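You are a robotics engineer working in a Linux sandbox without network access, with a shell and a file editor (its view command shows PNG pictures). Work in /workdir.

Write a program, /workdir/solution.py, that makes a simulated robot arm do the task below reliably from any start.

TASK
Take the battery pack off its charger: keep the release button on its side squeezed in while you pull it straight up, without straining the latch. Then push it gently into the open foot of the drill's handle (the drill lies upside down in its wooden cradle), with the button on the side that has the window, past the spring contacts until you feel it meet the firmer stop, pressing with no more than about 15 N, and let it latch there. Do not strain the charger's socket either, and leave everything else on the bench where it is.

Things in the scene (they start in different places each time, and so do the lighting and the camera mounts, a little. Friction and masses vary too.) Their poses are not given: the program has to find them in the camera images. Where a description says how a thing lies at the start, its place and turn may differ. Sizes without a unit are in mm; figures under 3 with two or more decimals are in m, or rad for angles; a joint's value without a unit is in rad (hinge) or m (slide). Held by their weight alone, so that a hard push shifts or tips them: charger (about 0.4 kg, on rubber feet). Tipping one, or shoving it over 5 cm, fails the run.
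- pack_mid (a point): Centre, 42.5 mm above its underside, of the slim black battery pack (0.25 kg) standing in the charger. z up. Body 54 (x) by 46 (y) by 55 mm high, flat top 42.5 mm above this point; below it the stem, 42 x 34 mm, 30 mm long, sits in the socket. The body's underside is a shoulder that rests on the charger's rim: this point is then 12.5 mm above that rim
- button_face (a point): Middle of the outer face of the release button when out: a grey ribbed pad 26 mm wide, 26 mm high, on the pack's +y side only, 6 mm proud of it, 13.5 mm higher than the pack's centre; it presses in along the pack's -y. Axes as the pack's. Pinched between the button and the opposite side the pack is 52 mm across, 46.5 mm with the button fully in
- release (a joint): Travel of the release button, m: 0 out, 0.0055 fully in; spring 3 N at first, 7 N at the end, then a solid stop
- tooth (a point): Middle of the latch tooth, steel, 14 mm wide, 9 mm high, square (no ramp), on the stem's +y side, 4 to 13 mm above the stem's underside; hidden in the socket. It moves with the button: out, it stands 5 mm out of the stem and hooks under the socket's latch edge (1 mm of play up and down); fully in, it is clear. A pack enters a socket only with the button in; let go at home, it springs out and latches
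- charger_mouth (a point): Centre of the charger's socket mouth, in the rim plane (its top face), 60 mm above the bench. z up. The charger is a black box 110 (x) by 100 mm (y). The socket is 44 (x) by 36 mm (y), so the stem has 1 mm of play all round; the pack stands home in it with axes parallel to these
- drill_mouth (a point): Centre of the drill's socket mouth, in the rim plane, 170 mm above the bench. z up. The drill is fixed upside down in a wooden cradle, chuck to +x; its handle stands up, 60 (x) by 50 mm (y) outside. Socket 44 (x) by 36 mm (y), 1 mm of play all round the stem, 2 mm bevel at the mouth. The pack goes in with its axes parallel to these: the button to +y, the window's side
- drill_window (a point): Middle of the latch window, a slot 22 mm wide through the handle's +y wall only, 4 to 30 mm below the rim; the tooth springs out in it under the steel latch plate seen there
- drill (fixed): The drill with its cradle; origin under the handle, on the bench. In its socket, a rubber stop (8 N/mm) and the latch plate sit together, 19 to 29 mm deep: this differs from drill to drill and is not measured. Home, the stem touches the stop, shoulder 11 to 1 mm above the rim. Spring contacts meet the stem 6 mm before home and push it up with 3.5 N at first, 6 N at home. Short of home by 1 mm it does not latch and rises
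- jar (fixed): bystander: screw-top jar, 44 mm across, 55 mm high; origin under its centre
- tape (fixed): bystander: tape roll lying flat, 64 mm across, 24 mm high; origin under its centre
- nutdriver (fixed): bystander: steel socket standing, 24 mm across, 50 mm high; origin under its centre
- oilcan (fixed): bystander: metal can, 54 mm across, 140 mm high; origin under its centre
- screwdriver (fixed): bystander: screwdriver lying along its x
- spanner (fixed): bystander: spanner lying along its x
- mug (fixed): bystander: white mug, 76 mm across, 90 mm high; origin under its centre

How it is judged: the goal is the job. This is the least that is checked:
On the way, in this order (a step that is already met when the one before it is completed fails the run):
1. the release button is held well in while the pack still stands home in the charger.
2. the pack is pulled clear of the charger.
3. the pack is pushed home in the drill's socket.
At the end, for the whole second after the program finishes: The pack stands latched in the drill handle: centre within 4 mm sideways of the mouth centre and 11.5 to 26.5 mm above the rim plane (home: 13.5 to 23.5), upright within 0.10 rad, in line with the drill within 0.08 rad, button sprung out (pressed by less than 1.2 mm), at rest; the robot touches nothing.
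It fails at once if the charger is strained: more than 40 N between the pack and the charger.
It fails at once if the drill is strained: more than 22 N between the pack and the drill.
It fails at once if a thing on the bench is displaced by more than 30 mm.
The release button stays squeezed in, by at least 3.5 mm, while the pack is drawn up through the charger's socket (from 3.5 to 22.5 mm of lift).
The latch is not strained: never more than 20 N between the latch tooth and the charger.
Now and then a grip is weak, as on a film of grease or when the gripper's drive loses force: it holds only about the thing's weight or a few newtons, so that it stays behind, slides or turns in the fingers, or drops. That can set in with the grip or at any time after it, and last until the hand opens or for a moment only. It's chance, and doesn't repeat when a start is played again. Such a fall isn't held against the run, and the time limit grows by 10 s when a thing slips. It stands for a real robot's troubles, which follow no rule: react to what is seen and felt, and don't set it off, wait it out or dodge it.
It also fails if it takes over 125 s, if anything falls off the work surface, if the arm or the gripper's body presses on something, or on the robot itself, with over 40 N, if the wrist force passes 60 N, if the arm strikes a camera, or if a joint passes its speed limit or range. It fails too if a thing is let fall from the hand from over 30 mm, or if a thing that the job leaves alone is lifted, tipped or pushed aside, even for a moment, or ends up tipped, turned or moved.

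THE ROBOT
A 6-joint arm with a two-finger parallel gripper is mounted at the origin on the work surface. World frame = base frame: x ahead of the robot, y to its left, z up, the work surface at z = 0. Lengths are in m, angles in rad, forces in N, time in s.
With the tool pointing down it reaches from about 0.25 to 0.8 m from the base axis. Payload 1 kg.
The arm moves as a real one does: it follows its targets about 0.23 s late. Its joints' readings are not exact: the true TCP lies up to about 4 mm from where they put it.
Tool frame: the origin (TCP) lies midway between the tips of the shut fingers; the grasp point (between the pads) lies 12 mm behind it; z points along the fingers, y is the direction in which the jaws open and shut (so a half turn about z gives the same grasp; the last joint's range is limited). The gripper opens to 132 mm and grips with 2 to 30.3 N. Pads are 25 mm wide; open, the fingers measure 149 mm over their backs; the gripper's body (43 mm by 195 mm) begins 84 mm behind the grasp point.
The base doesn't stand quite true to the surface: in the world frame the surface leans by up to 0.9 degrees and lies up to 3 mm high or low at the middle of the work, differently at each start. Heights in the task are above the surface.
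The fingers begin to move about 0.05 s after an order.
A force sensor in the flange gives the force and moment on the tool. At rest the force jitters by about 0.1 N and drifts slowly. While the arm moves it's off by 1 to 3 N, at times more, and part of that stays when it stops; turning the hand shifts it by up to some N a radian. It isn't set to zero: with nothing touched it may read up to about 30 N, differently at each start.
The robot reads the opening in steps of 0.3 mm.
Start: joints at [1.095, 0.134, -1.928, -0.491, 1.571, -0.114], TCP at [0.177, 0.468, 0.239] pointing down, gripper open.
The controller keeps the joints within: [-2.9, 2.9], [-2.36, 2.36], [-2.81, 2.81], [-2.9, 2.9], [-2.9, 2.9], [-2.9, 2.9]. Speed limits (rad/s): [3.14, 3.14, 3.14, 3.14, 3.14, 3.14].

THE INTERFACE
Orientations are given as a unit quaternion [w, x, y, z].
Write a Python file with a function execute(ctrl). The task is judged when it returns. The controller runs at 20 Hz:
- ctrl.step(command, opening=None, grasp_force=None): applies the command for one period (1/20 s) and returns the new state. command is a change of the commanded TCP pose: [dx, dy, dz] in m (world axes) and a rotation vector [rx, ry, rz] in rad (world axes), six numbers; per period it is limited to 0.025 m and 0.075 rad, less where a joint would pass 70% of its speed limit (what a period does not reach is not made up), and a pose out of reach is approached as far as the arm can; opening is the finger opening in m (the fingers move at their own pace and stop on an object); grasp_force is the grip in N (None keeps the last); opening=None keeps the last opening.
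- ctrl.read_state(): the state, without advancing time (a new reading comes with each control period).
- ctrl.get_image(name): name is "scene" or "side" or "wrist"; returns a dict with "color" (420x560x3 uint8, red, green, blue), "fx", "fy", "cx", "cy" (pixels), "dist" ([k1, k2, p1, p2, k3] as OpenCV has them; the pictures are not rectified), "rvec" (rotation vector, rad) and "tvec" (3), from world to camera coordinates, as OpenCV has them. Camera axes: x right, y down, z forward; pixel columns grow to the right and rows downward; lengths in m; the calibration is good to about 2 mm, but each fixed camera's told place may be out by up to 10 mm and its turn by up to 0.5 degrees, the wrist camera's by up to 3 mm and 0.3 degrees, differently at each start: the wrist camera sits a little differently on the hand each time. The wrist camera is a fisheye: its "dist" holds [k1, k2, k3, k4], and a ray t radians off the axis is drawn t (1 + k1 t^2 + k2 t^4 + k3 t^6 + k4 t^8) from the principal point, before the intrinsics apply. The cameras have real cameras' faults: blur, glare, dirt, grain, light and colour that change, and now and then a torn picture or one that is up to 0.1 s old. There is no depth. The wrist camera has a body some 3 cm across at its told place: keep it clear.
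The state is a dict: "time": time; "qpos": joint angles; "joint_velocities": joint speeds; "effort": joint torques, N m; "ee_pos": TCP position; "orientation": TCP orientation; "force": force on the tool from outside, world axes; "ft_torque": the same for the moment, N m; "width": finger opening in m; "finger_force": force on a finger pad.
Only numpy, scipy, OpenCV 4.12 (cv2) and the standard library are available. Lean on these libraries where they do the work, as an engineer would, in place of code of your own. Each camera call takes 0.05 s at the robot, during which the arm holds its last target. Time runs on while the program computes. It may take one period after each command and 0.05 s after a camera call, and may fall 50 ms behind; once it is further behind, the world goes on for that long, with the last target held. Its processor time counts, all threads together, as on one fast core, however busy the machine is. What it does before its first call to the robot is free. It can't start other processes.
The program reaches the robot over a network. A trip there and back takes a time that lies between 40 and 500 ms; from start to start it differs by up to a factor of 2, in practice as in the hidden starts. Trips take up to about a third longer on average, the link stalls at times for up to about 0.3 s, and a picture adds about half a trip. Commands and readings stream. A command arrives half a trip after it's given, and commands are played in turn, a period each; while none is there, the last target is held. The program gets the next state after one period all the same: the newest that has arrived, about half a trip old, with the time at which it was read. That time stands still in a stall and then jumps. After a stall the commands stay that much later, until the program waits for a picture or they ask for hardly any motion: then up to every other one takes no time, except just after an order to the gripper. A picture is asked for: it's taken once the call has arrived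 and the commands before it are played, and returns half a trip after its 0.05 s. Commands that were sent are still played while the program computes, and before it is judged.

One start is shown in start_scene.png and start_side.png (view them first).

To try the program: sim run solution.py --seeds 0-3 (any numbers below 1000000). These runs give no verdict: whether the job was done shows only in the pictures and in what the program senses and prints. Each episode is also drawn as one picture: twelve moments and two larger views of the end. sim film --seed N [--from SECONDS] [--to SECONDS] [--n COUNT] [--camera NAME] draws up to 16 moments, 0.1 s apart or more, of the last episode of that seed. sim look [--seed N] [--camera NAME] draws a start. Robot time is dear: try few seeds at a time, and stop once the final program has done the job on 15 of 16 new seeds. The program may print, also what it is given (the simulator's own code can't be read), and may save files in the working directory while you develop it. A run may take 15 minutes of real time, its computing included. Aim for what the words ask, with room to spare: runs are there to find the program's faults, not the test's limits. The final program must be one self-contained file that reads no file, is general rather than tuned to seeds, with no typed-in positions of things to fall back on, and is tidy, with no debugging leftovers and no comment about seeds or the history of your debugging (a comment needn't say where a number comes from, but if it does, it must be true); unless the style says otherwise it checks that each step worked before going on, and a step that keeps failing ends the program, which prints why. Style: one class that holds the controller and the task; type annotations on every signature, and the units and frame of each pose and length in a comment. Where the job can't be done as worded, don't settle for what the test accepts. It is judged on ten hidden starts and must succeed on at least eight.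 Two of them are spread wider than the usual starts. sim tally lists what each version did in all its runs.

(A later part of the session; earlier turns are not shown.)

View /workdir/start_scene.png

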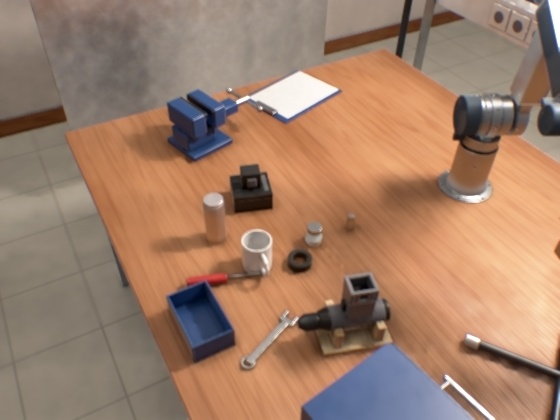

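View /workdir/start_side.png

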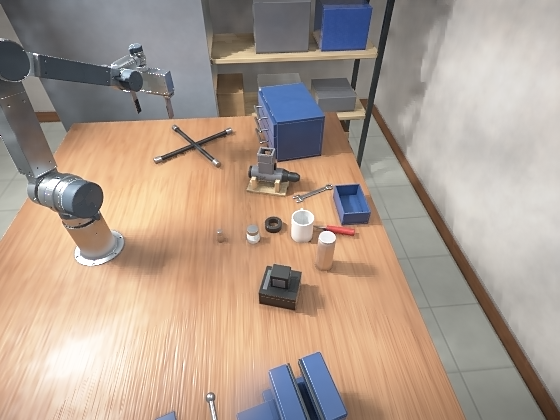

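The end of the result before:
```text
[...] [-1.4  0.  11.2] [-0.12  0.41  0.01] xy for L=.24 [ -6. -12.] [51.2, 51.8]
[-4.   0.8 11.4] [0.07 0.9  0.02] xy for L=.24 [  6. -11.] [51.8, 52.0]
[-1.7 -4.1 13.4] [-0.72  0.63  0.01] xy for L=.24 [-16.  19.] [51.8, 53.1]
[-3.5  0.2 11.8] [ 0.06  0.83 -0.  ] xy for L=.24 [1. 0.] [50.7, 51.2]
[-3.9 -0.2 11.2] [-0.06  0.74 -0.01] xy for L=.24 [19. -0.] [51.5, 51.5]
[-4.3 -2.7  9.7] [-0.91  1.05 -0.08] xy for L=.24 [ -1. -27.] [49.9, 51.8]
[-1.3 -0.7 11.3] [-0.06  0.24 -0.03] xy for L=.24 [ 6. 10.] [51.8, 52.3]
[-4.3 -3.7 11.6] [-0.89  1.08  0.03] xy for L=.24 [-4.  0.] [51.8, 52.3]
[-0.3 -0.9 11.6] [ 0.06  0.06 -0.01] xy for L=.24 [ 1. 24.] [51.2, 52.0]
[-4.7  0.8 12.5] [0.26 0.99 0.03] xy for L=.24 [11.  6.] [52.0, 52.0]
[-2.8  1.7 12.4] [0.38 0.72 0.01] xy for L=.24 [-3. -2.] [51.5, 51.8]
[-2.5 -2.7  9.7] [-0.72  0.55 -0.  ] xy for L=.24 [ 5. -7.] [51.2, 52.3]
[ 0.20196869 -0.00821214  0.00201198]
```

```bash
cd /workdir; cat > t12.py <<'E'
from show import *
from solution import *
import glob
def face(v):
    nom=v['tool']@FINGERS_DOWN@make_pose(-GRIP_POINT)
    y,z=np.meshgrid(np.linspace(-20,20,60),np.linspace(8,48,36)); P=np.stack([y*0+27,y,z],-1)*MM
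    g=np.log(sample(v['colour'],project(v,transform(nom,P))).mean(-1)+.1)
    g=cv2.GaussianBlur(g,(0,0),1.); return g-cv2.GaussianBlur(g,(1,0),0,sigmaY=4)
for f in sorted(glob.glob('data/r18[25]*')):
    d=load(f[5:-4]); V=[remounted(make_view(x[1],toolpose(x[2]),x[2]['width']),d['mount']) for x in d['ims'][11:]]
    if '18506' not in f: V=V[:4]
    print(f,[round(float(cv2.matchTemplate(face(V[0]),face(v),cv2.TM_CCOEFF_NORMED)[0,0]),2) for v in V[1:]])
E
python3 t12.py
```

```text
data/r18266_10670.pkl [0.98, 0.81, 0.88]
data/r18266_10672.pkl [0.96, 0.89, 0.83]
data/r18266_10673.pkl [0.98, 0.99, 0.98]
data/r18267_10676.pkl [0.92, 0.78, 0.81]
data/r18506_17358.pkl [-0.42, 0.73, -0.19, 0.45, 0.0, -0.13, -0.06, -0.64]
data/r18506_17359.pkl [-0.43, 0.68, -0.17, 0.25, 0.32, 0.01, 0.41, -0.79]
data/r18556_20556.pkl [0.93, 0.9, 0.92]
data/r18556_20557.pkl [0.96, 0.91, 0.86]
data/r18556_20560.pkl [0.95, 0.9, 0.91]
data/r18556_20563.pkl [0.96, 0.69, 0.59]
data/r18590_23861.pkl [0.99, 0.98, 0.98]
data/r18596_24544.pkl [0.94, 0.84, 0.81]
data/r18598_24635.pkl [1.0, 0.98, 0.99]
data/r18598_24638.pkl [0.97, 0.7, 0.72]
```

```bash
cd /workdir; cp solution.py old1.py; cat > solution.py <<'E'
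"""Move a battery pack from its charger into the handle of a drill.

The wrist camera finds both by fitting edge models to several views. The pack is pinched across its
button, drawn out, carried over and pushed in until the force rises steeply at the stop. The arm's joints
stick under load, so it is lined up in free space and only moves straight up or down while in contact.

Units are m, rad, N and s. A pose is a 4x4 matrix, in the world frame unless a comment says otherwise.
Object frames have z up and the button or window side at +y. Their origins are:
  charger, drill: the centre of the socket mouth, in the rim plane;
  pack: the centre of its shoulder, so a pack that is home in the charger has the charger's pose.
"""
from __future__ import annotations

from typing import Any, Callable, Sequence

import cv2
import numpy as np
from numpy.typing import ArrayLike
from scipy.optimize import least_squares
from scipy.spatial.transform import Rotation

Array = np.ndarray
View = dict[str, Any]  # a wrist picture with its calibration, see make_view
Box = tuple[Array, Array]  # lowest and highest corner, m, object frame
Station = tuple[float, float, float, float]  # TCP place (mm) and turn (rad) for a picture, object frame

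MM = 1e-3
PERIOD = 0.05  # s, one control step
ATTEMPTS = 4  # grips at most
LAST_RETRY = 105.0  # s; a new grip begun after this could not finish in time

# The search: m, world frame.
BENCH_X = (0.24, 0.78)
BENCH_Y = (-0.46, 0.46)
SURVEY_ROWS = (0.49, 0.61, 0.37)  # x of the TCP; a row is added only while something is missing
SURVEY_COLUMNS = (0.22, 0.0, -0.22)  # y of the TCP
SURVEY_HEIGHT = 0.39  # z of the TCP
TRAVEL_HEIGHT = 0.255  # z of the TCP at which a held pack clears the drill
CHARGER_RIM = 0.060  # m above the bench
DRILL_RIM = 0.170  # m above the bench

DRILL_STATIONS = ((-25, -45, 30, 0), (-65, 0, 25, 0), (-25, 55, 30, 0), (0, 0, 25, 0))
CHARGER_STATIONS = ((-5, 0, 100, 0.9), (-65, 0, 100, 0), (-5, 0, 100, -0.9), (0, 0, 95, 0))
PACK_STATIONS = ((-25, -45, 115, 0), (-25, 55, 115, 0), (0, 0, 115, 0))

# The pack: m, pack frame.
STEM = 30 * MM  # length below the shoulder
STEM_TIP = np.array([0.0, 0.0, -STEM])
GRIP_POINT = np.array([0.0, 0.25, 14.0]) * MM  # TCP that puts the pads on the pressed button
BUTTON_TRAVEL = 5.5 * MM
PACK_BODY = (np.array([-26, -22, 0]) * MM, np.array([26, 22, 53]) * MM)  # just inside its faces
PARKING_SPOT = np.array([0.0, -30 * MM, STEM])  # m, charger frame: the pack standing beside the socket

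# Finger openings, m.
WIDE_OPEN = 0.132
BESIDE_PACK = 0.070
SQUEEZE = 0.030  # ordered while gripping, so that the fingers stall on the pack
BUTTON_IN = (0.0445, 0.0475)  # readings with the button fully pressed
BUTTON_OUT = (0.0506, 0.0545)  # readings with the button sprung out

# Forces, N.
PACK_WEIGHT = 2.45
GRIP_FORCE = 30.0
FEEL_FORCE = 2.0  # a pinch too light to press the button
MOUTH_FORCE = 6.5  # on the drill's mouth: the stem is blocked
SEAT_FORCE = 9.0  # down into the drill; the contacts alone give at most 6
PUSH_LIMIT = 13.0  # on the drill, in any direction

SENSOR_TO_TIP = 0.235  # m from the force sensor down to the tip of the held stem
HAND_ROW = 380  # px; the gripper's body fills the wrist picture below this row
FINGERS_DOWN = np.diag([1.0, -1.0, -1.0, 1.0])  # pose of the downward tool in a frame with z up


# ---------------------------------------------------------------- poses

def twist(change: ArrayLike) -> Array:
    """Pose made of a shift (m) and a rotation vector (rad), six numbers."""
    change = np.asarray(change, float)
    pose = np.eye(4)
    pose[:3, :3] = cv2.Rodrigues(change[3:])[0]
    pose[:3, 3] = change[:3]
    return pose


def make_pose(position: ArrayLike = (0.0, 0.0, 0.0), yaw: float = 0.0) -> Array:
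    """Upright pose at `position` (m), turned by `yaw` (rad) about z."""
    return twist([*position, 0.0, 0.0, yaw])


def difference(start: Array, end: Array) -> Array:
    """Shift (m) and rotation vector (rad) from one pose to another, in the axes of their parent frame."""
    turn = Rotation.from_matrix(end[:3, :3] @ start[:3, :3].T)
    return np.r_[end[:3, 3] - start[:3, 3], turn.as_rotvec()]


def transform(pose: Array, points: ArrayLike) -> Array:
    """Points (m) of the pose's own frame, in its parent frame."""
    return np.asarray(points) @ pose[:3, :3].T + pose[:3, 3]


def yaw_of(pose: Array) -> float:
    """Heading (rad) of the pose's x axis."""
    return float(np.arctan2(pose[1, 0], pose[0, 0]))


def bearing_of(pose: Array) -> float:
    """Direction (rad) in which the pose lies from the robot's base."""
    return float(np.arctan2(pose[1, 3], pose[0, 3]))


def wrapped(angle: float) -> float:
    """The same angle (rad) between -pi and pi."""
    return (angle + np.pi) % (2 * np.pi) - np.pi


def wrist_turn(pose: Array) -> float:
    """How far (rad) the last joint is from its middle when the downward tool has the pose's heading."""
    return wrapped(yaw_of(pose) - bearing_of(pose))


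def upright(pose: Array) -> Array:
    """The pose without its lean."""
    return make_pose(pose[:3, 3], yaw_of(pose))


def raised(pose: Array, height: float) -> Array:
    """The pose moved up by `height` (m) along world z."""
    return make_pose((0.0, 0.0, height)) @ pose


def at_least(pose: Array, level: float) -> Array:
    """The pose, moved up to world z = `level` (m) if it is lower."""
    return raised(pose, max(level - pose[2, 3], 0.0))


def depth_in(socket: Array, pack: Array) -> float:
    """How far (m) the stem's tip is below the socket's rim; minus infinity if it is not over the socket."""
    tip = transform(np.linalg.inv(socket) @ pack, STEM_TIP)
    return float(-tip[2]) if np.linalg.norm(tip[:2]) < 15 * MM else -np.inf


def span(low: float, high: float, step: float) -> Array:
    """Evenly spaced values, both ends included."""
    return np.arange(low, high + step / 2, step)


def pose_grid(base: Array, axes: Sequence[ArrayLike], pivot: Array) -> Array:
    """The base pose under all combinations of six lists of shifts (m) and turns (rad), in its own frame.

    The turns are about `pivot` (m, the same frame).
    """
    changes = np.stack(np.meshgrid(*axes), -1).reshape(-1, 6)
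    steps = np.tile(np.eye(4), (len(changes), 1, 1))
    steps[:, :3, :3] = Rotation.from_rotvec(changes[:, 3:]).as_matrix()
    steps[:, :3, 3] = changes[:, :3] + pivot - steps[:, :3, :3] @ pivot
    return base @ steps


# ---------------------------------------------------------------- edge models
# A model has one row for each short piece of edge, in the object's frame: start (3, m), end (3, m),
# outward normal (3), contrast (+1 brighter outside, -1 darker outside, 0 either) and group number.

def edge(start: ArrayLike, end: ArrayLike, normal: ArrayLike, contrast: int, group: int) -> Array:
    """Model rows for a straight edge; `start` and `end` are in mm, object frame."""
    count = max(1, round(np.linalg.norm(np.subtract(end, start)) / 18))
    cuts = np.linspace(start, end, count + 1) * MM
    return np.array([[*a, *b, *normal, contrast, group] for a, b in zip(cuts, cuts[1:])])


def rectangle(size: Sequence[float], centre: ArrayLike, contrast: int, group: int, trim: float = 2.0) -> Array:
    """Model rows for a level rectangle, less `trim` at its corners; all in mm, object frame."""
    sides = []
    for axis in (0, 1):
        along = np.eye(3)[1 - axis] * (size[1 - axis] / 2 - trim)
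        for normal in (np.eye(3)[axis], -np.eye(3)[axis]):
            middle = centre + normal * size[axis] / 2
            sides.append(edge(middle - along, middle + along, normal, contrast, group))
    return np.vstack(sides)


CHARGER_MODEL = np.vstack([
    rectangle((110, 100), (0, 0, 0), 0, 0),  # top face
    rectangle((11.5, 70), (-40.7, 0, 0), -1, 1),  # light label, on the -x side only
    rectangle((52, 44), (0, 0, 54.5), 0, 2, trim=4),  # rounded top of the pack
    edge((-12, 29, 39), (12, 29, 39), (0, 1, 0), 0, 3),  # top of the button
])
DRILL_MODEL = np.vstack([
    rectangle((60, 50), (0, 0, 0), 0, 0),  # outside of the rim
    rectangle((44, 36), (0, 0, -2), 1, 1),  # dark socket, below the bevel
])
STRIPES = [(27.3 * x, z) for x in (-1, 1) for z in (16, 26, 36)]  # mm, pack frame: light bars on its ends
PACK_MODEL = np.vstack([
    rectangle((53.2, 45.2), (0, 0, 54), 0, 0, trim=4),  # top
    rectangle((53, 45), (0, 0, 0.5), 0, 0, trim=4),  # shoulder
    *(edge((26.6 * x, 22.6 * y, 3), (26.6 * x, 22.6 * y, 52), (0.7 * x, 0.7 * y, 0), 0, 0)  # corners
      for x in (-1, 1) for y in (-1, 1)),
    *(edge((x, -14, z + 1.7 * side), (x, 14, z + 1.7 * side), (0, 0, side), -1, 1)  # stripes' long sides
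      for x, z in STRIPES for side in (-1, 1)),
    *(edge((x, 15 * side, z - 0.5), (x, 15 * side, z + 0.5), (0, side, 0), -1, 2)  # stripes' ends
      for x, z in STRIPES for side in (-1, 1)),
])
CHUCK = np.array([[(x, y, -105) for x in range(92, 126, 4)] for y in (-10, 0, 10)]) * MM  # m, drill frame


# ---------------------------------------------------------------- vision

def make_view(image: dict[str, Any], tool: Array, width: float) -> View:
    """Prepare a wrist picture taken with the TCP at `tool` and the fingers `width` (m) apart."""
    colour = cv2.GaussianBlur(image["color"].astype(np.float32), (0, 0), 0.7)
    view = {
        "colour": colour / max(float(np.percentile(colour[::8, ::8], 90)), 1.0),
        "camera": twist(np.r_[image["tvec"], image["rvec"]]),  # world to camera coordinates
        "matrix": np.array([[image["fx"], 0, image["cx"]], [0, image["fy"], image["cy"]], [0, 0, 1]]),
        "dist": np.asarray(image["dist"], float),
        "tool": tool,
        "clear": np.zeros(colour.shape[:2], np.uint8),  # 1 where the hand is not in the way
    }
    view["clear"][3:HAND_ROW, 3:-3] = 1
    for side in (-1, 1):
        finger = [(x, side * (width / 2 + y), z)  # m, tool frame
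                  for x in (-0.017, 0.017) for y in (0.0005, 0.014) for z in (-0.09, -0.05, 0.003)]
        outline = cv2.convexHull(project(view, transform(tool, finger)).astype(np.int32))
        cv2.fillConvexPoly(view["clear"], outline, 0)
    return view


def remounted(view: View, mount: Array) -> View:
    """The view with its camera corrected by `mount`, a pose in the camera frame."""
    return {**view, "camera": mount @ view["camera"]}


def project(view: View, points: Array) -> Array:
    """Pixels of points (m, world frame)."""
    local = transform(view["camera"], points).reshape(-1, 1, 3)
    rays = local[..., :2] / np.maximum(local[..., 2:], MM)
    return cv2.fisheye.distortPoints(rays, view["matrix"], view["dist"]).reshape(*points.shape[:-1], 2)


def sample(picture: Array, pixels: Array) -> Array:
    """Values of a picture at a two-dimensional array of pixels; zero outside it."""
    return cv2.remap(picture, pixels.astype(np.float32), None, cv2.INTER_LINEAR)


def hidden_by(box: Box, points: Array, eye: Array) -> Array:
    """Whether the box blocks the sight from `eye` to each point (all m, object frame)."""
    ray = eye - points + 1e-9
    first, second = (box[0] - points) / ray, (box[1] - points) / ray
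    enter, leave = np.minimum(first, second).max(-1), np.maximum(first, second).min(-1)
    return (enter < leave) & (leave > 0)


def picture_normal(start: Array, end: Array, outside: Array) -> Array:
    """Unit normals of the lines from `start` to `end` that point towards `outside` (all px)."""
    along = end - start
    normal = np.stack([along[..., 1], -along[..., 0]], -1) / (np.linalg.norm(along, axis=-1, keepdims=True) + 1e-9)
    return normal * np.sign((normal * (outside - start)).sum(-1, keepdims=True))


def edge_strength(slope: Array, contrast: Array) -> Array:
    """Strength of an edge, from its outward change in each colour and the contrast that the model expects."""
    return np.where(contrast == 0, np.sqrt((slope ** 2).mean(-1)), np.maximum(contrast * slope.mean(-1), 0))


def find_outlines(views: list[View], model: Array, height: float, count: int) -> list[Array]:
    """The `count` upright poses at world z = `height` (m) where the model's rim best matches the views."""
    cell = 2.5 * MM
    xs, ys = np.arange(*BENCH_X, cell), np.arange(*BENCH_Y, cell)
    grid = np.stack(np.broadcast_arrays(xs[None], ys[:, None], height), -1)
    # Edge directions as complex numbers of twice the angle, so that either contrast counts alike.
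    field, seen = np.zeros(grid.shape[:2], complex), np.zeros(grid.shape[:2])
    for view in views:
        pixels = project(view, grid)
        plan = cv2.GaussianBlur(np.log(sample(view["colour"], pixels) + 0.1), (0, 0), 0.6)
        clear = cv2.erode(sample(view["clear"], pixels), np.ones((5, 5)))
        doubled = (((cv2.Sobel(plan, -1, 1, 0) + 1j * cv2.Sobel(plan, -1, 0, 1)) / 8) ** 2).mean(-1)
        field += clear * doubled / (np.abs(doubled) + 0.05 ** 2)
        seen += clear
    field /= np.maximum(seen, 1.5)
    parts = [cv2.GaussianBlur(part.astype(np.float32), (0, 0), 0.7) for part in (field.real, field.imag)]

    rim = model[(np.abs(model[:, 2]) < 3 * MM) & (model[:, 9] >= 0)]
    points = np.linspace(rim[:, 0:3], rim[:, 3:6], 9, axis=1)
    half = int(np.linalg.norm(points, axis=-1).max() / cell) + 2
    yaws = np.radians(np.arange(-90, 90, 5))
    scores = []
    for yaw in yaws:
        cells = np.rint(transform(make_pose(yaw=yaw), points) / cell).astype(int) + half
        kernel = np.zeros((2 * half + 1, 2 * half + 1), np.complex64)
        headings = np.arctan2(rim[:, 7:8], rim[:, 6:7]) + yaw
        np.add.at(kernel, (cells[..., 1], cells[..., 0]), np.exp(2j * headings))
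        scores.append(sum(cv2.filter2D(part, -1, weights.copy(), borderType=cv2.BORDER_CONSTANT)
                          for part, weights in zip(parts, (kernel.real, kernel.imag))))
    best, best_yaw = np.max(scores, 0), yaws[np.argmax(scores, 0)]
    poses = []
    for _ in range(count):
        col, row = cv2.minMaxLoc(best)[3]
        poses.append(make_pose(grid[row, col], best_yaw[row, col]))
        cv2.circle(best, (col, row), 10, -1, -1)
    return poses


def score_poses(views: list[View], model: Array, poses: Array, solid: Box | None) -> Array:
    """For each of many poses, the amount of edge that the views show where the model has its edges."""
    points = np.linspace(model[:, 0:3], model[:, 3:6], 4, axis=1)
    points = np.concatenate([points, points[:, :1] + MM * model[:, None, 6:9]], axis=1)  # and one outside
    scores = np.zeros(len(poses))
    for view in views:
        picture = np.log(cv2.GaussianBlur(view["colour"], (0, 0), 1.0) + 0.3)
        visible = np.ones((len(poses), len(model)), bool)
        if solid is not None:
            eyes = np.linalg.inv(view["camera"] @ poses)[:, None, :3, 3]
            visible = ~hidden_by(solid, points[:, 1:3].mean(1), eyes)
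        used = visible.any(0)
        world = points[used].reshape(-1, 3) @ poses[:, :3, :3].transpose(0, 2, 1) + poses[:, None, :3, 3]
        *on_edge, outside = np.moveaxis(project(view, world).astype(np.float32).reshape(len(poses), -1, 5, 2), 2, 0)
        normal = picture_normal(on_edge[0], on_edge[-1], outside)
        slope = sum(sample(picture, px + normal) - sample(picture, px - normal) for px in on_edge) / len(on_edge)
        strength = edge_strength(slope, model[used, 9])
        clear = sample(view["clear"], on_edge[0]) & sample(view["clear"], on_edge[-1])
        scores += (visible[:, used] * clear * strength / (strength + 0.03)).sum(1)
    return scores


def scan(views: list[View], model: Array, base: Array, axes: Sequence[ArrayLike], solid: Box | None = None,
         pivot: ArrayLike = (0.0, 0.0, 0.0)) -> tuple[Array, float]:
    """The best pose and its score on a grid about `base` (see pose_grid), refined around the best few."""
    pivot = np.asarray(pivot)
    poses = pose_grid(base, axes, pivot)
    leaders = poses[np.argsort(-score_poses(views, model, poses, solid))[:6]]
    finer = [np.linspace(-0.6, 0.6, 5) * (axis[1] - axis[0]) if np.size(axis) > 1 else 0.0 for axis in axes]
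    poses = np.concatenate([pose_grid(pose, finer, pivot) for pose in leaders])
    scores = score_poses(views, model, poses, solid)
    return poses[scores.argmax()], float(scores.max())


def match_edges(view: View, model: Array, pose: Array, reach: float,
                solid: Box | None) -> tuple[Array, Array, Array, Array]:
    """Look up to `reach` px to either side of each visible piece of the model for its edge.

    Returns the visible rows, the pixels found, the unit normals in the picture and weights from 0 to 1.
    """
    points = np.linspace(model[:, 0:3], model[:, 3:6], 16, axis=1)
    pixels = project(view, transform(pose, points))
    visible = sample(view["clear"], pixels).all(1)
    if solid is not None:
        visible &= ~hidden_by(solid, points, np.linalg.inv(view["camera"] @ pose)[:3, 3]).any(1)
    outside = project(view, transform(pose, points[:, 0] + MM * model[:, 6:9]))
    normal = picture_normal(pixels[:, 0], pixels[:, -1], outside)

    offsets = span(-reach - 1, reach + 1, 0.5)
    probes = pixels[:, :, None] + offsets[:, None] * normal[:, None, None]
    colours = sample(view["colour"], probes.reshape(len(model), -1, 2)).reshape(*probes.shape[:3], 3)
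    profile = np.log(colours.mean(1) + 0.3)
    strength, offsets = edge_strength(profile[:, 2:] - profile[:, :-2], model[:, 9:10]), offsets[1:-1]
    inner = strength[:, 1:-1]
    peaks = (inner >= strength[:, :-2]) & (inner > strength[:, 2:])
    merit = peaks * np.sqrt(inner) * np.exp(-0.5 * (offsets[1:-1] / (0.6 * reach)) ** 2)
    index = merit.argmax(1) + 1
    left, top, right = (strength[np.arange(len(model)), index + k] for k in (-1, 0, 1))
    shift = offsets[index] + 0.25 * np.clip((right - left) / (2 * top - left - right + 1e-9), -1, 1)
    found = project(view, transform(pose, points.mean(1))) + normal * shift[:, None]
    weight = peaks.any(1) * top ** 2 / (top ** 2 + 0.025 ** 2)
    return model[visible], found[visible], normal[visible], weight[visible]


def fit_model(views: list[View], model: Array, start: Array, spread: ArrayLike, reaches: Sequence[float],
              solid: Box | None = None, mount_spread: ArrayLike = (0.0,) * 6) -> tuple[float, Array, Array]:
    """Fit an edge model to the views, once for each search reach (px), beginning at the pose `start`.

    `spread` is how far the pose may be out (m and rad, object frame) and `mount_spread` how far the
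    camera's mount may be (m and rad, camera frame). Returns the share of the model's edges that the
    pictures support, the pose and the correction of the mount.
    """
    # Blur makes outlines look a little larger or smaller, so each group may grow by a fraction of a mm.
    scale = np.r_[spread, mount_spread, np.full(int(model[:, 10].max()) + 1, 0.3 * MM)]
    free = np.flatnonzero(scale)

    def unpack(state: Array) -> tuple[Array, Array, Array]:
        values = np.zeros(len(scale))
        values[free] = state * scale[free]
        return start @ twist(values[:6]), twist(values[6:12]), values[12:]

    def misses(state: Array) -> Array:
        pose, mount, growth = unpack(state)
        distances = []
        for view, (rows, found, normal, _) in matches:
            middle = (rows[:, 0:3] + rows[:, 3:6]) / 2 + rows[:, 6:9] * growth[rows[:, 10].astype(int), None]
            distances.append(((project(remounted(view, mount), transform(pose, middle)) - found) * normal).sum(1))
        return np.concatenate(distances)

    def cost(state: Array) -> Array:
        miss = misses(state) / max(0.6, reach / 5)
        return np.r_[np.sign(miss) * np.sqrt(weight * np.log1p(miss ** 2)), state]  # Cauchy loss, Gaussian prior

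    best = np.zeros(len(free))
    for reach in reaches:
        pose, mount, _ = unpack(best)
        matches = [(view, match_edges(remounted(view, mount), model, pose, reach, solid)) for view in views]
        matches = [(view, match) for view, match in matches if len(match[0])]
        if not matches:
            return 0.0, start, np.eye(4)
        weight = np.concatenate([match[3] for _, match in matches])
        best = least_squares(cost, best, max_nfev=10, xtol=1e-3, ftol=1e-3).x
    support = np.sum(weight * np.exp(-0.5 * (misses(best) / 0.8) ** 2)) / max(len(weight), len(model))
    return float(support), *unpack(best)[:2]


def best_fit(fits: Sequence[tuple[float, Array, Array]]) -> tuple[float, Array, Array]:
    """The result of fit_model with the most support."""
    return max(fits, key=lambda fit: fit[0])


def chuck_first(views: list[View], drill: Array) -> Array:
    """Of the drill's pose and its half turn, the one with the black chuck, not bare wood, at +x."""
    choices = [drill, drill @ make_pose(yaw=np.pi)]
    reds = []
    for pose in choices:
        spots = [(view, project(view, transform(pose, CHUCK))) for view in views]
        seen = np.concatenate([sample(view["colour"], px)[sample(view["clear"], px) > 0, 0] for view, px in spots])
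        if not len(seen):
            raise RuntimeError("the pictures do not show which way the drill points")
        reds.append(np.median(seen))
    return choices[int(np.argmin(reds))]


def likeness(first: View, second: View, held: Array) -> float:
    """Correlation of the striped end of the pack in two views, given its pose `held` in the tool frame."""
    y, z = np.meshgrid(np.linspace(-20, 20, 60), np.linspace(8, 48, 36))
    face = np.stack([np.full_like(y, 27 * np.sign(held[0, 0])), y, z], -1) * MM  # m, pack frame, camera's side
    patterns = []
    for view in (first, second):
        grey = np.log(sample(view["colour"], project(view, transform(view["tool"] @ held, face))).mean(-1) + 0.1)
        grey = cv2.GaussianBlur(grey, (0, 0), 1.0)
        patterns.append(grey - cv2.GaussianBlur(grey, (1, 0), 0, sigmaY=4))
    return float(cv2.matchTemplate(*patterns, cv2.TM_CCOEFF_NORMED)[0, 0])


def find_slip(before: View, now: View, held: Array) -> Array | None:
    """The pack's new pose in the tool frame if it has left `held` between the two views, else None."""
    alike = likeness(before, now, held)
    if alike > 0.85:
        return None
    # Between the pads it can only shift along x and z (mm) and turn about y (rad). Wider windows hold more
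    # chance matches and so count for less.
    windows = ((1, (-2, 2), 0.03, 1.0), (4, (-14, 8), 0.12, 0.95), (5, (-24, 8), 0.36, 0.85))
    found = []
    for x, z, turn, trust in windows:
        axes = (span(-x, x, 1) * MM, 0, span(*z, 2) * MM, 0, span(-turn, turn, 0.03), 0)
        pose, score = scan([now], PACK_MODEL, now["tool"] @ held, axes, PACK_BODY, pivot=(0, 0, 40 * MM))
        found.append((score * trust, pose))
    score, pose = max(found, key=lambda entry: entry[0])
    if alike > 0.5 and found[0][0] > 0.88 * score:
        return None
    return np.linalg.inv(now["tool"]) @ pose


# ---------------------------------------------------------------- the task

class BatterySwap:
    """Holds the controller and carries out the task. Steps return whether they worked."""

    def __init__(self, ctrl: Any) -> None:
        self.ctrl = ctrl
        self.states: list[dict[str, Any]] = [ctrl.read_state()]
        self.target = self.tool()  # commanded TCP pose
        self.mount = np.eye(4)  # correction of the wrist camera's mount, camera frame
        self.charger = np.eye(4)
        self.drill = np.eye(4)
        self.pack = np.eye(4)  # where the pack last stood
        self.grip_pose = np.eye(4)  # TCP pose for a grip, pack frame
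        self.held = np.eye(4)  # pose of the gripped pack, tool frame
        self.held_view: View = {}  # picture of the pack at `held`
        self.free_force = np.zeros(3)  # N, world axes: the reading with the pack hanging free

    # ---- sensing

    @property
    def state(self) -> dict[str, Any]:
        """The newest reading."""
        return self.states[-1]

    def tool(self) -> Array:
        """Measured TCP pose."""
        pose = make_pose(self.state["ee_pos"])
        pose[:3, :3] = Rotation.from_quat(np.roll(self.state["orientation"], -1)).as_matrix()
        return pose

    def mean(self, key: str, readings: int) -> Array:
        """Average of the last readings of one entry of the state."""
        return np.mean([state[key] for state in self.states[-readings:]], axis=0)

    def load(self) -> Array:
        """Force (N, world axes) of the surroundings on the held pack."""
        return self.mean("force", 2) - self.free_force

    def button_held(self) -> bool:
        """Whether the opening shows the pack between the pads with its button in."""
        return BUTTON_IN[0] < self.state["width"] < BUTTON_IN[1]

    def holding(self) -> bool:
        """Whether the pack is between the pads, however lightly."""
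        return BUTTON_IN[0] < self.state["width"] < BUTTON_OUT[1]

    def held_pack(self) -> Array:
        """Pose of the pack in the hand."""
        return self.tool() @ self.held

    def look(self) -> View:
        """Take a wrist picture."""
        image = self.ctrl.get_image("wrist")
        self.states.append(self.ctrl.read_state())
        return remounted(make_view(image, self.tool(), self.state["width"]), self.mount)

    def say(self, message: str) -> None:
        """Print a line of progress."""
        print(f"{self.state['time']:6.1f} s  {message}")

    def failed(self, reason: str) -> bool:
        """Print why a step did not work, and give that as its result."""
        self.say(reason)
        return False

    # ---- moving

    def step(self, change: ArrayLike = (0.0,) * 6, opening: float | None = None, force: float | None = None) -> None:
        """For one period, shift (m) and turn (rad) the commanded pose in world axes and order the fingers."""
        change = np.asarray(change, float)
        self.states.append(self.ctrl.step(change, opening, force))
        position = self.target[:3, 3] + change[:3]
        self.target = twist(change) @ self.target
        self.target[:3, 3] = position

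    def wait(self, seconds: float, opening: float | None = None, until: Callable[[], bool] | None = None) -> None:
        """Hold the commanded pose for `seconds`, or `until` a condition is met."""
        for _ in range(round(seconds / PERIOD)):
            self.step(opening=opening)
            if until is not None and until():
                return

    def move(self, goal: Array, speed: float = 0.25, opening: float | None = None,
             stop: Callable[[], bool] | None = None) -> bool:
        """Command a smooth straight move to a TCP pose at a mean `speed` (m/s); False if `stop` ended it."""
        change = difference(self.target, goal)
        if abs(wrist_turn(goal) - wrist_turn(self.target) + bearing_of(goal) - bearing_of(self.target)) > np.pi:
            change[3:] *= 1 - 2 * np.pi / np.linalg.norm(change[3:])  # the short way passes the last joint's end
        distance, angle = np.linalg.norm(change[:3]), np.linalg.norm(change[3:])
        seconds = max(distance / speed, 2.2 * np.sqrt(distance), angle / 0.9, (angle + distance / 0.35) / 1.3)
        phase = np.linspace(0, 1, int(seconds / PERIOD) + 2)
        for share in np.diff(3 * phase ** 2 - 2 * phase ** 3):
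            self.step(change * share, opening)
            if stop is not None and stop():
                return False
        return True

    def settle(self) -> None:
        """Wait in free space for the arm to catch up with its commands and come to rest."""
        self.wait(0.3)
        self.wait(1.7, until=lambda: np.linalg.norm(difference(self.tool(), self.target)[:3]) < 0.25 * MM)
        self.wait(0.3)

    def travel(self, goal: Array, speed: float = 0.25) -> None:
        """Go to a TCP pose; if it is far, pass above everything on the bench."""
        if np.linalg.norm(goal[:2, 3] - self.target[:2, 3]) > 0.12:
            self.move(at_least(self.target, TRAVEL_HEIGHT), speed)
            self.move(at_least(goal, TRAVEL_HEIGHT), speed)
        self.move(goal, speed)

    def sink(self, speed: float) -> None:
        """Go down at `speed` (m/s) for one period, unless the readings have stalled."""
        fresh = self.state["time"] > self.states[-3]["time"]
        self.step((0.0, 0.0, -speed * PERIOD * fresh, 0.0, 0.0, 0.0))

    def ramp_fingers(self, start: float, end: float, speed: float, force: float) -> None:
        """Order the opening from `start` to `end` (m) at `speed` (m/s), with a grip of `force` (N)."""
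        for opening in np.linspace(start, end, round(abs(end - start) / speed / PERIOD) + 1):
            self.step(opening=opening, force=force)

    def hand_for(self, pack: Array) -> Array:
        """TCP pose that gives the held pack this pose."""
        return pack @ np.linalg.inv(self.held)

    # ---- finding things

    def survey(self) -> None:
        """Find the charger and the drill roughly, from high above the bench."""
        spread = (5 * MM, 5 * MM, 5 * MM, 0, 0, 0.1)
        views = []
        for row, x in enumerate(SURVEY_ROWS):
            for y in SURVEY_COLUMNS[::(-1) ** row]:
                self.move(make_pose((x, y, SURVEY_HEIGHT)) @ FINGERS_DOWN, speed=0.3, opening=WIDE_OPEN)
                self.wait(0.3)
                views.append(self.look())
            drill_support, self.drill, _ = best_fit([
                fit_model(views, DRILL_MODEL, pose, spread, (5, 3, 2))
                for pose in find_outlines(views, DRILL_MODEL, DRILL_RIM, 3)])
            charger_support, self.charger, _ = best_fit([
                fit_model(views, CHARGER_MODEL, pose @ make_pose(yaw=turn), spread, (5, 3, 2), PACK_BODY)
                for pose in find_outlines(views, CHARGER_MODEL, CHARGER_RIM, 2) for turn in np.arange(4) * np.pi / 2])
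            self.say(f"survey: edge support {drill_support:.2f} for the drill, {charger_support:.2f} for the charger")
            if drill_support > 0.48 and charger_support > 0.52:
                break
        # The very first reading sags below the arm's own target, so take the target anew from the arm at rest.
        self.wait(0.5)
        self.target = self.tool()

    def close_ups(self, thing: Array, stations: Sequence[Station]) -> list[View]:
        """Pictures from stations over the thing, or over its half turn if that suits the wrist better."""
        frame = upright(thing)
        if abs(wrapped(yaw_of(frame) - bearing_of(frame) / 2)) > np.pi / 2:
            frame = frame @ make_pose(yaw=np.pi)
        views = []
        for *place, turn in stations:
            self.travel(frame @ make_pose(np.array(place) * MM, turn) @ FINGERS_DOWN)
            self.wait(0.5, WIDE_OPEN)
            views.append(self.look())
        return views

    def measure(self) -> bool:
        """Measure the drill and the charger from close by; turning the hand also shows the camera's mount."""
        self.mount = np.eye(4)
        spread = (5 * MM, 5 * MM, 5 * MM, 0.01, 0.01, 0.1)
        drill_views = self.close_ups(self.drill, DRILL_STATIONS)
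        charger_views = self.close_ups(self.charger, CHARGER_STATIONS)
        charger_support, charger, self.mount = best_fit([
            fit_model(charger_views, CHARGER_MODEL, upright(self.charger) @ make_pose(yaw=turn), spread,
                      (12, 6, 3, 2), PACK_BODY, mount_spread=(2 * MM,) * 3 + (0.004,) * 3)
            for turn in np.arange(4) * np.pi / 2])
        drill_views = [remounted(view, self.mount) for view in drill_views]
        across = span(-8, 8, 1) * MM
        drill, _ = scan(drill_views, DRILL_MODEL, upright(self.drill),
                        (across, across, span(-6, 6, 2) * MM, 0, 0, span(-0.03, 0.03, 0.03)))
        drill_support, drill, _ = fit_model(drill_views, DRILL_MODEL, drill, spread, (3, 2, 2))
        self.charger, self.drill = upright(charger), upright(chuck_first(drill_views, drill))
        for name, pose, support in (("charger", self.charger, charger_support), ("drill", self.drill, drill_support)):
            self.say(f"{name} at {np.round(pose[:3, 3], 4)} m, {yaw_of(pose):.3f} rad, edge support {support:.2f}")
        return drill_support > 0.45 and charger_support > 0.55

    def locate(self) -> None:
        """Find both things and choose the way round to grip that keeps the last joint nearest its middle."""
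        self.survey()
        if not (self.measure() or self.measure()):
            raise RuntimeError("the charger and the drill were not both recognised")
        self.pack = self.charger
        self.grip_pose = min(
            (make_pose(GRIP_POINT, turn) @ FINGERS_DOWN for turn in (0.0, np.pi)),
            key=lambda grip: max(abs(wrist_turn(thing @ grip)) for thing in (self.charger, self.drill)))

    def find_pack(self, lowest: Array) -> None:
        """Find the pack standing at the pose `lowest` or up to a stem's length above it."""
        self.move(at_least(self.target, lowest[2, 3] + 0.115), speed=0.1)
        views = self.close_ups(lowest, PACK_STATIONS)
        across = span(-9, 9, 1.5) * MM
        pack, _ = scan(views, PACK_MODEL, lowest,
                       (across, across, span(-2, 32, 2) * MM, 0, 0, span(-0.06, 0.06, 0.06)), PACK_BODY)
        support, pack, _ = fit_model(views, PACK_MODEL, pack, (2 * MM, 2 * MM, 2 * MM, 0.03, 0.03, 0.03),
                                     (4, 3, 2), PACK_BODY)
        self.say(f"pack at {np.round(pack[:3, 3], 4)} m, {yaw_of(pack):.3f} rad, edge support {support:.2f}")
        if support < 0.42:
            raise RuntimeError("the pack has fallen over, and cannot be gripped across its button from above")
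        self.pack = upright(pack)
        if depth_in(self.drill, pack) > 8 * MM and np.linalg.norm(pack[:2, 3] - self.drill[:2, 3]) < 3.5 * MM:
            self.pack = at_least(self.drill, pack[2, 3])  # the pads will centre it in the socket

    def slipped(self) -> bool:
        """Look whether the pack has moved between the pads, and if so take up its new pose."""
        view = self.look()
        button_out = max(self.state["width"] - BUTTON_IN[1], 0.0)
        pose = find_slip(self.held_view, view, self.held @ make_pose((0.0, -button_out / 2, 0.0)))
        if pose is None:
            return False
        change = difference(np.eye(4), np.linalg.inv(self.held) @ pose)
        self.say(f"the pack has slipped by {change[2] / MM:.0f} mm and turned by {change[4]:.2f} rad")
        self.held, self.held_view = pose, view
        return True

    def fit_to_insert(self) -> bool:
        """Check that the pack is still held with its button in, and nearly straight."""
        if self.button_held():
            self.slipped()
        if not self.button_held():
            return self.failed("the grip has given way")
        if abs(self.held[0, 2]) > 0.13:
            return self.failed("the pack hangs too crooked to go in")
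        return True

    # ---- the steps

    def grip(self, lift_next: bool) -> bool:
        """Pinch the standing pack so that its button is fully in."""
        # The button meets its pad first, so the hand stands a little to that side.
        grasp = self.pack @ make_pose((0.0, 0.5 * MM, 0.0)) @ self.grip_pose
        self.move(at_least(grasp, self.target[2, 3]), opening=BESIDE_PACK)
        # Arriving in the direction of the next move takes up the joints' friction, which keeps that move straight.
        self.move(raised(grasp, -4 * MM if lift_next else 4 * MM), speed=0.07)
        self.wait(0.2)
        self.move(grasp, speed=0.01)
        self.settle()
        self.free_force = self.mean("force", 6) - (0.0, 0.0, PACK_WEIGHT)
        self.ramp_fingers(0.062, 0.044, 0.016, GRIP_FORCE)
        self.wait(1.5, SQUEEZE, until=lambda: self.state["finger_force"] > 0.8 * GRIP_FORCE)
        self.held, self.held_view = np.linalg.inv(self.grip_pose), self.look()
        if not self.button_held():
            self.say(f"the button is not in: the fingers stand {self.state['width'] / MM:.1f} mm apart")
            self.let_go()
            return False
        self.say("gripped, button in")
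        return True

    def pull_out(self) -> bool:
        """Draw the pack straight up until its stem is clear, looking half way whether it comes along."""
        def trouble() -> bool:
            return not self.button_held() or self.load()[2] < -4.5 or np.linalg.norm(self.load()) > 25.0

        start = self.target
        if self.move(raised(start, 16 * MM), speed=0.014, stop=trouble):
            self.wait(0.3)
            if self.slipped():
                return False
            if not trouble() and self.move(raised(start, STEM + 12 * MM), speed=0.025, stop=trouble):
                self.say("pulled clear")
                return True
        return self.failed("the pack sticks" if self.button_held() else "the grip has given way")

    def carry(self) -> bool:
        """Bring the pack over the drill's socket."""
        for goal in (self.target, self.hand_for(self.drill)):
            goal = at_least(goal, TRAVEL_HEIGHT)
            if not self.move(goal, speed=0.18, stop=lambda: not self.button_held()):
                self.wait(0.4)
                if not self.fit_to_insert():
                    return False
                self.move(goal, speed=0.12)
        self.wait(0.4)
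        return self.fit_to_insert()

    def feel_into_mouth(self) -> bool:
        """Lower the stem slowly until the tooth is inside the drill, or something is in the way."""
        free_depth = -np.inf  # m, where nothing pushed back yet
        while (depth := depth_in(self.drill, self.held_pack())) < 9 * MM:
            load = self.load()
            if load[2] < 2.2 or free_depth == -np.inf:
                free_depth = depth
            sliding = not depth - free_depth < 4 * MM  # the pads ride down a pack that stands still
            if np.linalg.norm(load) > MOUTH_FORCE or sliding or (depth < 6 * MM and not self.button_held()):
                return False
            self.sink(1.3 * MM if depth < 4 * MM or load[2] > 2.0 else 3 * MM)
        return True

    def enter(self) -> bool:
        """Get the stem into the drill's socket; if it is blocked, try again away from the contact."""
        untried = [np.array([x, y]) * 2.3 * MM for x in (-1, 0, 1) for y in (-1, 0, 1) if x or y]
        offset, lead = np.zeros(2), np.zeros(2)  # m and a direction, drill frame
        for _ in range(5):
            self.move(self.hand_for(self.drill @ make_pose((*offset, STEM + 5 * MM))), speed=0.04)
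            self.settle()
            self.free_force, free_torque = self.mean("force", 6), self.mean("ft_torque", 6)
            if self.feel_into_mouth():
                self.say("stem in the socket")
                return True
            self.wait(0.4)
            force = (self.mean("force", 4) - self.free_force) @ self.drill[:3, :3]
            torque = (self.mean("ft_torque", 4) - free_torque) @ self.drill[:3, :3]
            contact = np.array([-torque[1], torque[0]]) - SENSOR_TO_TIP * force[:2]  # its side of the stem
            self.say(f"blocked at the mouth by {np.linalg.norm(force):.1f} N")
            self.move(raised(self.target, 14 * MM), speed=0.025)
            self.wait(0.3)
            held = self.held
            if not self.fit_to_insert():
                return False
            if self.held is held:
                lead = lead - contact / (np.linalg.norm(contact) + 1e-9)
                offset = untried.pop(int(np.argmax([lead @ way - 0.5 * np.linalg.norm(way) for way in untried])))
        return self.failed("the stem does not go into the socket")

    def push_home(self) -> bool:
        """Push past the spring contacts until the force rises steeply at the stop."""
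        heights, pushes = [], []  # world z of the TCP (m) and the force there (N)
        free_height = self.tool()[2, 3]  # m, where nothing pushed back yet
        while True:
            load, height = self.load(), self.tool()[2, 3]
            heights.append(height)
            pushes.append(load[2])
            if load[2] < 2.6:
                free_height = height
            # The contacts add 0.4 N in a mm, the stop 8 N.
            earlier = pushes[int(np.argmax(np.array(heights) < height + MM))]
            if load[2] > SEAT_FORCE and load[2] - earlier > 2.5:
                self.wait(0.6)
                depth = depth_in(self.drill, self.held_pack())
                self.say(f"at the stop, {depth / MM:.1f} mm deep, pressing with {np.linalg.norm(self.load()):.1f} N")
                return True
            if np.linalg.norm(load) > PUSH_LIMIT:
                return self.failed("the stem binds in the socket")
            if free_height - height > 10 * MM or height < self.drill[2, 3] + 8 * MM or not self.holding():
                return self.failed("no stop is felt: the pack slides in the fingers")
            # The stop is at least 19 mm deep. From there on, go slower as the force grows: the readings come late.
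            early = depth_in(self.drill, self.held_pack()) < 13 * MM and load[2] < 2.0
            self.sink(3 * MM if early else np.clip(0.16 * (PUSH_LIMIT - np.linalg.norm(load)), 0.4, 2.0) * MM)

    def let_go(self) -> None:
        """Open the fingers slowly, so that the button comes out while they still hold the pack."""
        self.ramp_fingers(min(self.state["width"], 0.052), 0.060, 0.008, GRIP_FORCE)
        self.wait(0.6, BESIDE_PACK)

    def latch(self) -> bool:
        """Let the button out, then feel with a light pinch that it is; that also sets the pack upright."""
        self.let_go()
        self.move(self.hand_for(self.target @ self.held @ make_pose((0.0, BUTTON_TRAVEL / 2, 0.0))))
        self.settle()
        self.ramp_fingers(0.060, 0.049, 0.012, FEEL_FORCE)
        self.wait(0.9)
        width = float(self.mean("width", 3))
        self.ramp_fingers(width, 0.058, 0.012, FEEL_FORCE)
        self.wait(0.5, BESIDE_PACK)
        if not BUTTON_OUT[0] < width < BUTTON_OUT[1]:
            return self.failed(f"not latched: the pack is {width / MM:.1f} mm across its button")
        self.say(f"latched: the pack is {width / MM:.1f} mm across its button")
        return True

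    def set_down(self, pack: Array) -> None:
        """Lower the held pack until it stands, at about the pose `pack`."""
        goal = self.hand_for(pack)
        if self.target[2, 3] > goal[2, 3] + 7 * MM:
            self.move(raised(goal, 7 * MM), speed=0.05)
        self.wait(0.9)
        self.free_force = self.mean("force", 4)
        while self.load()[2] < 2.5 and self.tool()[2, 3] > goal[2, 3] - 5 * MM:
            self.sink(2 * MM)

    def start_over(self) -> None:
        """After a failed step, stand the pack somewhere safe, let go of it and find it again."""
        lowest = self.pack
        if self.state["width"] < BUTTON_OUT[1]:
            self.wait(0.5)
            if self.holding() and depth_in(self.drill, self.held_pack()) < 6 * MM:
                self.slipped()
            lowest = self.put_away() if self.holding() else self.socket_under_fall()
            self.let_go()
        for socket in (self.charger, self.drill):
            if np.linalg.norm(lowest[:2, 3] - socket[:2, 3]) < 15 * MM:
                lowest = socket
        self.find_pack(lowest)

    def put_away(self) -> Array:
        """Leave the held pack in the socket that it is in, or else stand it on the charger; returns that place."""
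        pack = self.held_pack()
        if depth_in(self.drill, pack) >= 6 * MM:
            return self.drill
        if depth_in(self.charger, pack) >= 8 * MM:
            self.set_down(raised(pack, self.charger[2, 3] - pack[2, 3]))
            return self.charger
        self.say("standing the pack on the charger, to grip it anew")
        spot = self.charger @ make_pose(PARKING_SPOT)
        above = raised(self.hand_for(spot), 25 * MM)
        self.move(at_least(self.target, above[2, 3]), speed=0.04)
        self.travel(above, speed=0.15)
        self.set_down(spot)
        return spot

    def socket_under_fall(self) -> Array:
        """Pose of the socket over which the pack left the fingers."""
        last_held = next(state for state in reversed(self.states) if state["width"] > BUTTON_IN[0])
        for socket in (self.charger, self.drill):
            if np.linalg.norm(last_held["ee_pos"][:2] - socket[:2, 3]) < 20 * MM:
                return socket
        raise RuntimeError("the pack has fallen on to the bench, and this program cannot stand it up again")

    def attempt(self) -> bool:
        """One try at the job, from wherever the pack stands."""
        in_drill = depth_in(self.drill, self.pack) > 8 * MM
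        if not self.grip(lift_next=not in_drill):
            return False
        if not in_drill and not (self.pull_out() and self.carry() and self.enter()):
            return False
        self.pack = self.drill
        return self.push_home() and self.latch()

    def run(self) -> None:
        """Do the whole job; raises RuntimeError with the reason if it cannot be done."""
        self.locate()
        for tries in range(1, ATTEMPTS + 1):
            if self.attempt():
                break
            if tries == ATTEMPTS or self.state["time"] > LAST_RETRY:
                raise RuntimeError(f"no try of {tries} has worked, and there is no room for another")
            self.start_over()
        self.move(raised(self.target, 0.08), speed=0.08)
        self.wait(0.5)
        self.say("done")


def execute(ctrl: Any) -> None:
    """Entry point."""
    task = BatterySwap(ctrl)
    try:
        task.run()
    except RuntimeError as reason:
        task.say(f"giving up: {reason}")
E
cat > t13.py <<'E'
from show import *
from solution import *
import glob,time
for f in sorted(glob.glob('data/r18[25]*')):
    d=load(f[5:-4]); V=[remounted(make_view(x[1],toolpose(x[2]),x[2]['width']),d['mount']) for x in d['ims']]
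    held=np.linalg.inv(make_pose(GRIP_POINT)@FINGERS_DOWN); o=[]
    for v in (V[12:] if '18506' in f else V[12:15]):
        p=find_slip(V[11],v,held)
        if p is None: o.append(None); continue
        E=np.linalg.inv(d['charger'])@v['tool']@p; o.append(np.round(np.r_[transform(E,STEM_TIP)[[0,2]]*1e3+[0,30],E[0,2]*100],1).tolist())
    t=time.process_time(); across = span(-8, 8, 1) * MM
    dr,_=scan(V[3:7],DRILL_MODEL,upright(d['drill'])@make_pose((.0034,-.0027,.003),.02),(across, across, span(-6, 6, 2) * MM, 0, 0, span(-0.03, 0.03, 0.03)))
    s,dr,_=fit_model(V[3:7],DRILL_MODEL,dr,(5 * MM, 5 * MM, 5 * MM, 0.01, 0.01, 0.1),(3,2,2)); dr=chuck_first(V[3:7],dr); t=time.process_time()-t
    print(f[5:-4],o,round(s,2),np.round(difference(d['drill'],dr)*1e3,1),round(t,2))
    def fp(views,lowest):
        across = span(-9, 9, 1.5) * MM
        pack, _ = scan(views, PACK_MODEL, lowest,(across, across, span(-2, 32, 2) * MM, 0, 0, span(-0.06, 0.06, 0.06)), PACK_BODY)
        s,p,_=fit_model(views, PACK_MODEL, pack, (2 * MM, 2 * MM, 2 * MM, 0.03, 0.03, 0.03),(4, 3, 2), PACK_BODY)
        return round(s,2),np.round(difference(np.eye(4),np.linalg.inv(lowest)@p)*1e3,1).tolist()
    ms=[round(fit_model(V[7:11],CHARGER_MODEL,d['charger']@make_pose(yaw=k*np.pi/2),(5 * MM, 5 * MM, 5 * MM, 0.01, 0.01, 0.1),(12,6,3,2),PACK_BODY,(2*MM,)*3+(.004,)*3)[0],2) for k in range(4)]
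    print('    ',ms,fp([V[7],V[9],V[10]],upright(d['charger'])),'absent',fp(V[3:6],upright(dr))[0],fp(V[16:18],upright(dr)) if '18506' not in f else '')
E
python3 t13.py
```

```text
r18266_10670 [None, None, None] 0.77 [-0.   0.   0.   0.1  0.2 -0.1] 0.37
     [0.8, 0.37, 0.61, 0.41] (0.55, [0.4, 0.2, -0.5, 3.5, 0.8, 10.2]) absent 0.31 (0.6, [-0.1, -2.5, 0.5, 4.9, 14.8, 19.2])
r18266_10672 [None, None, None] 0.68 [ 0.   0.  -0.   0.   0.   0.1] 0.37
     [0.83, 0.42, 0.62, 0.41] (0.56, [-0.1, -0.1, -0.0, 9.4, -4.6, 3.1]) absent 0.16 (0.56, [-1.6, -2.3, 3.0, 5.4, 25.6, 7.7])
r18266_10673 [None, None, None] 0.8 [ 0.  -0.   0.  -0.3  0.1  0.2] 0.36
     [0.83, 0.42, 0.62, 0.41] (0.56, [0.1, -0.3, 1.6, -20.0, -13.9, -9.4]) absent 0.3 (0.63, [-2.2, -2.8, 1.9, 19.8, 20.1, 14.5])
r18267_10676 [None, None, None] 0.78 [-0.  -0.   0.  -0.6  1.  -0. ] 0.37
     [0.9, 0.45, 0.67, 0.4] (0.57, [-0.5, 0.2, -2.0, 1.9, 6.7, -2.2]) absent 0.29 (0.58, [-0.6, -1.4, 1.9, 5.0, 14.1, 10.7])
r18506_17358 [[-0.5, 1.1, 0.9], [0.2, -1.1, -1.0], [-0.2, 3.3, 1.8], [0.1, -0.2, 0.9], [1.0, -2.4, -1.4], [1.0, -0.3, -0.6], [-1.6, -2.7, 1.4], [0.7, -2.6, -1.8]] 0.77 [ 0.  -0.  -0.  -0.1 -0.   0. ] 0.36
     [0.82, 0.35, 0.64, 0.36] (0.58, [-0.6, -0.1, -0.1, -8.9, 5.1, -1.8]) absent 0.29 
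r18506_17359 [[-0.0, 1.0, 1.2], [-0.9, -0.3, 1.6], [0.5, 3.2, 1.2], [-0.5, -0.3, 2.1], [-9.2, 0.2, 11.7], [-0.1, -0.0, 2.0], [0.1, -5.2, -1.5], [0.8, -2.6, -0.9]] 0.77 [-0.4  0.1  0.6  0.6  8.   2.9] 0.36
     [0.86, 0.38, 0.65, 0.36] (0.59, [0.0, 0.3, -0.1, -1.6, 4.2, -0.3]) absent 0.23 
r18556_20556 [None, None, None] 0.8 [ 0.   0.  -0.   0.2  0.1 -0.1] 0.36
     [0.85, 0.39, 0.67, 0.36] (0.63, [-0.1, -0.5, 0.7, -15.0, -9.4, 1.2]) absent 0.27 (0.66, [-0.5, -0.9, 0.9, 23.6, -13.3, -12.8])
r18556_20557 [None, None, None] 0.79 [ 1.4  4.3 -0.1 -5.5  5.  -0.1] 0.36
     [0.76, 0.28, 0.56, 0.38] (0.53, [-1.9, -0.5, -1.4, -12.1, 19.8, 7.5]) absent 0.29 (0.34, [3.1, 5.2, -3.1, -8.0, 6.3, 38.3])
r18556_20560 [None, None, None] 0.82 [-0.   0.   0.  -0.2  0.2 -0. ] 0.35
     [0.79, 0.41, 0.62, 0.32] (0.56, [0.0, 0.7, -0.4, 17.9, -8.8, -0.6]) absent 0.29 (0.59, [-1.4, -1.8, 1.2, 12.5, 13.8, 5.2])
r18556_20563 [None, None, None] 0.81 [-0.  -0.  -0.  -0.   0.  -0.1] 0.35
     [0.84, 0.47, 0.63, 0.42] (0.52, [-3.2, 1.0, -4.1, 7.9, 32.7, 8.0]) absent 0.25 (0.52, [-0.6, -2.9, 0.3, 5.1, 12.7, 6.6])
r18590_23861 [None, None, None] 0.76 [-0.  -0.  -0.  -0.   0.  -0.2] 0.35
     [0.87, 0.45, 0.66, 0.35] (0.63, [0.0, -0.3, 0.1, -4.8, -0.8, -1.4]) absent 0.29 (0.64, [-1.1, -1.4, 2.3, 19.5, 16.9, 6.2])
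r18596_24544 [None, None, None] 0.68 [-0.   0.   0.  -0.3 -0.3  0.3] 0.36
     [0.85, 0.45, 0.66, 0.41] (0.57, [-0.4, 0.5, -1.1, 11.2, 0.6, -6.8]) absent 0.23 (0.54, [-1.2, -2.7, 1.2, 3.6, 16.9, 20.4])
r18598_24635 [None, None, None] 0.74 [-0.  -0.  -0.1 -0.8 -0.9  0.3] 0.35
     [0.85, 0.33, 0.63, 0.44] (0.61, [0.6, -0.4, -0.9, -7.6, -18.7, 7.8]) absent 0.33 (0.65, [-0.4, -2.0, 7.0, 16.5, -4.0, 14.0])
r18598_24638 [None, None, None] 0.72 [ 0.  -0.   0.1  1.1  0.5  0.9] 0.35
     [0.81, 0.32, 0.63, 0.34] (0.59, [-0.4, 0.8, -1.3, -6.9, -0.1, 1.5]) absent 0.22 (0.56, [-1.9, -2.8, 4.5, 1.3, 9.9, 32.1])
```

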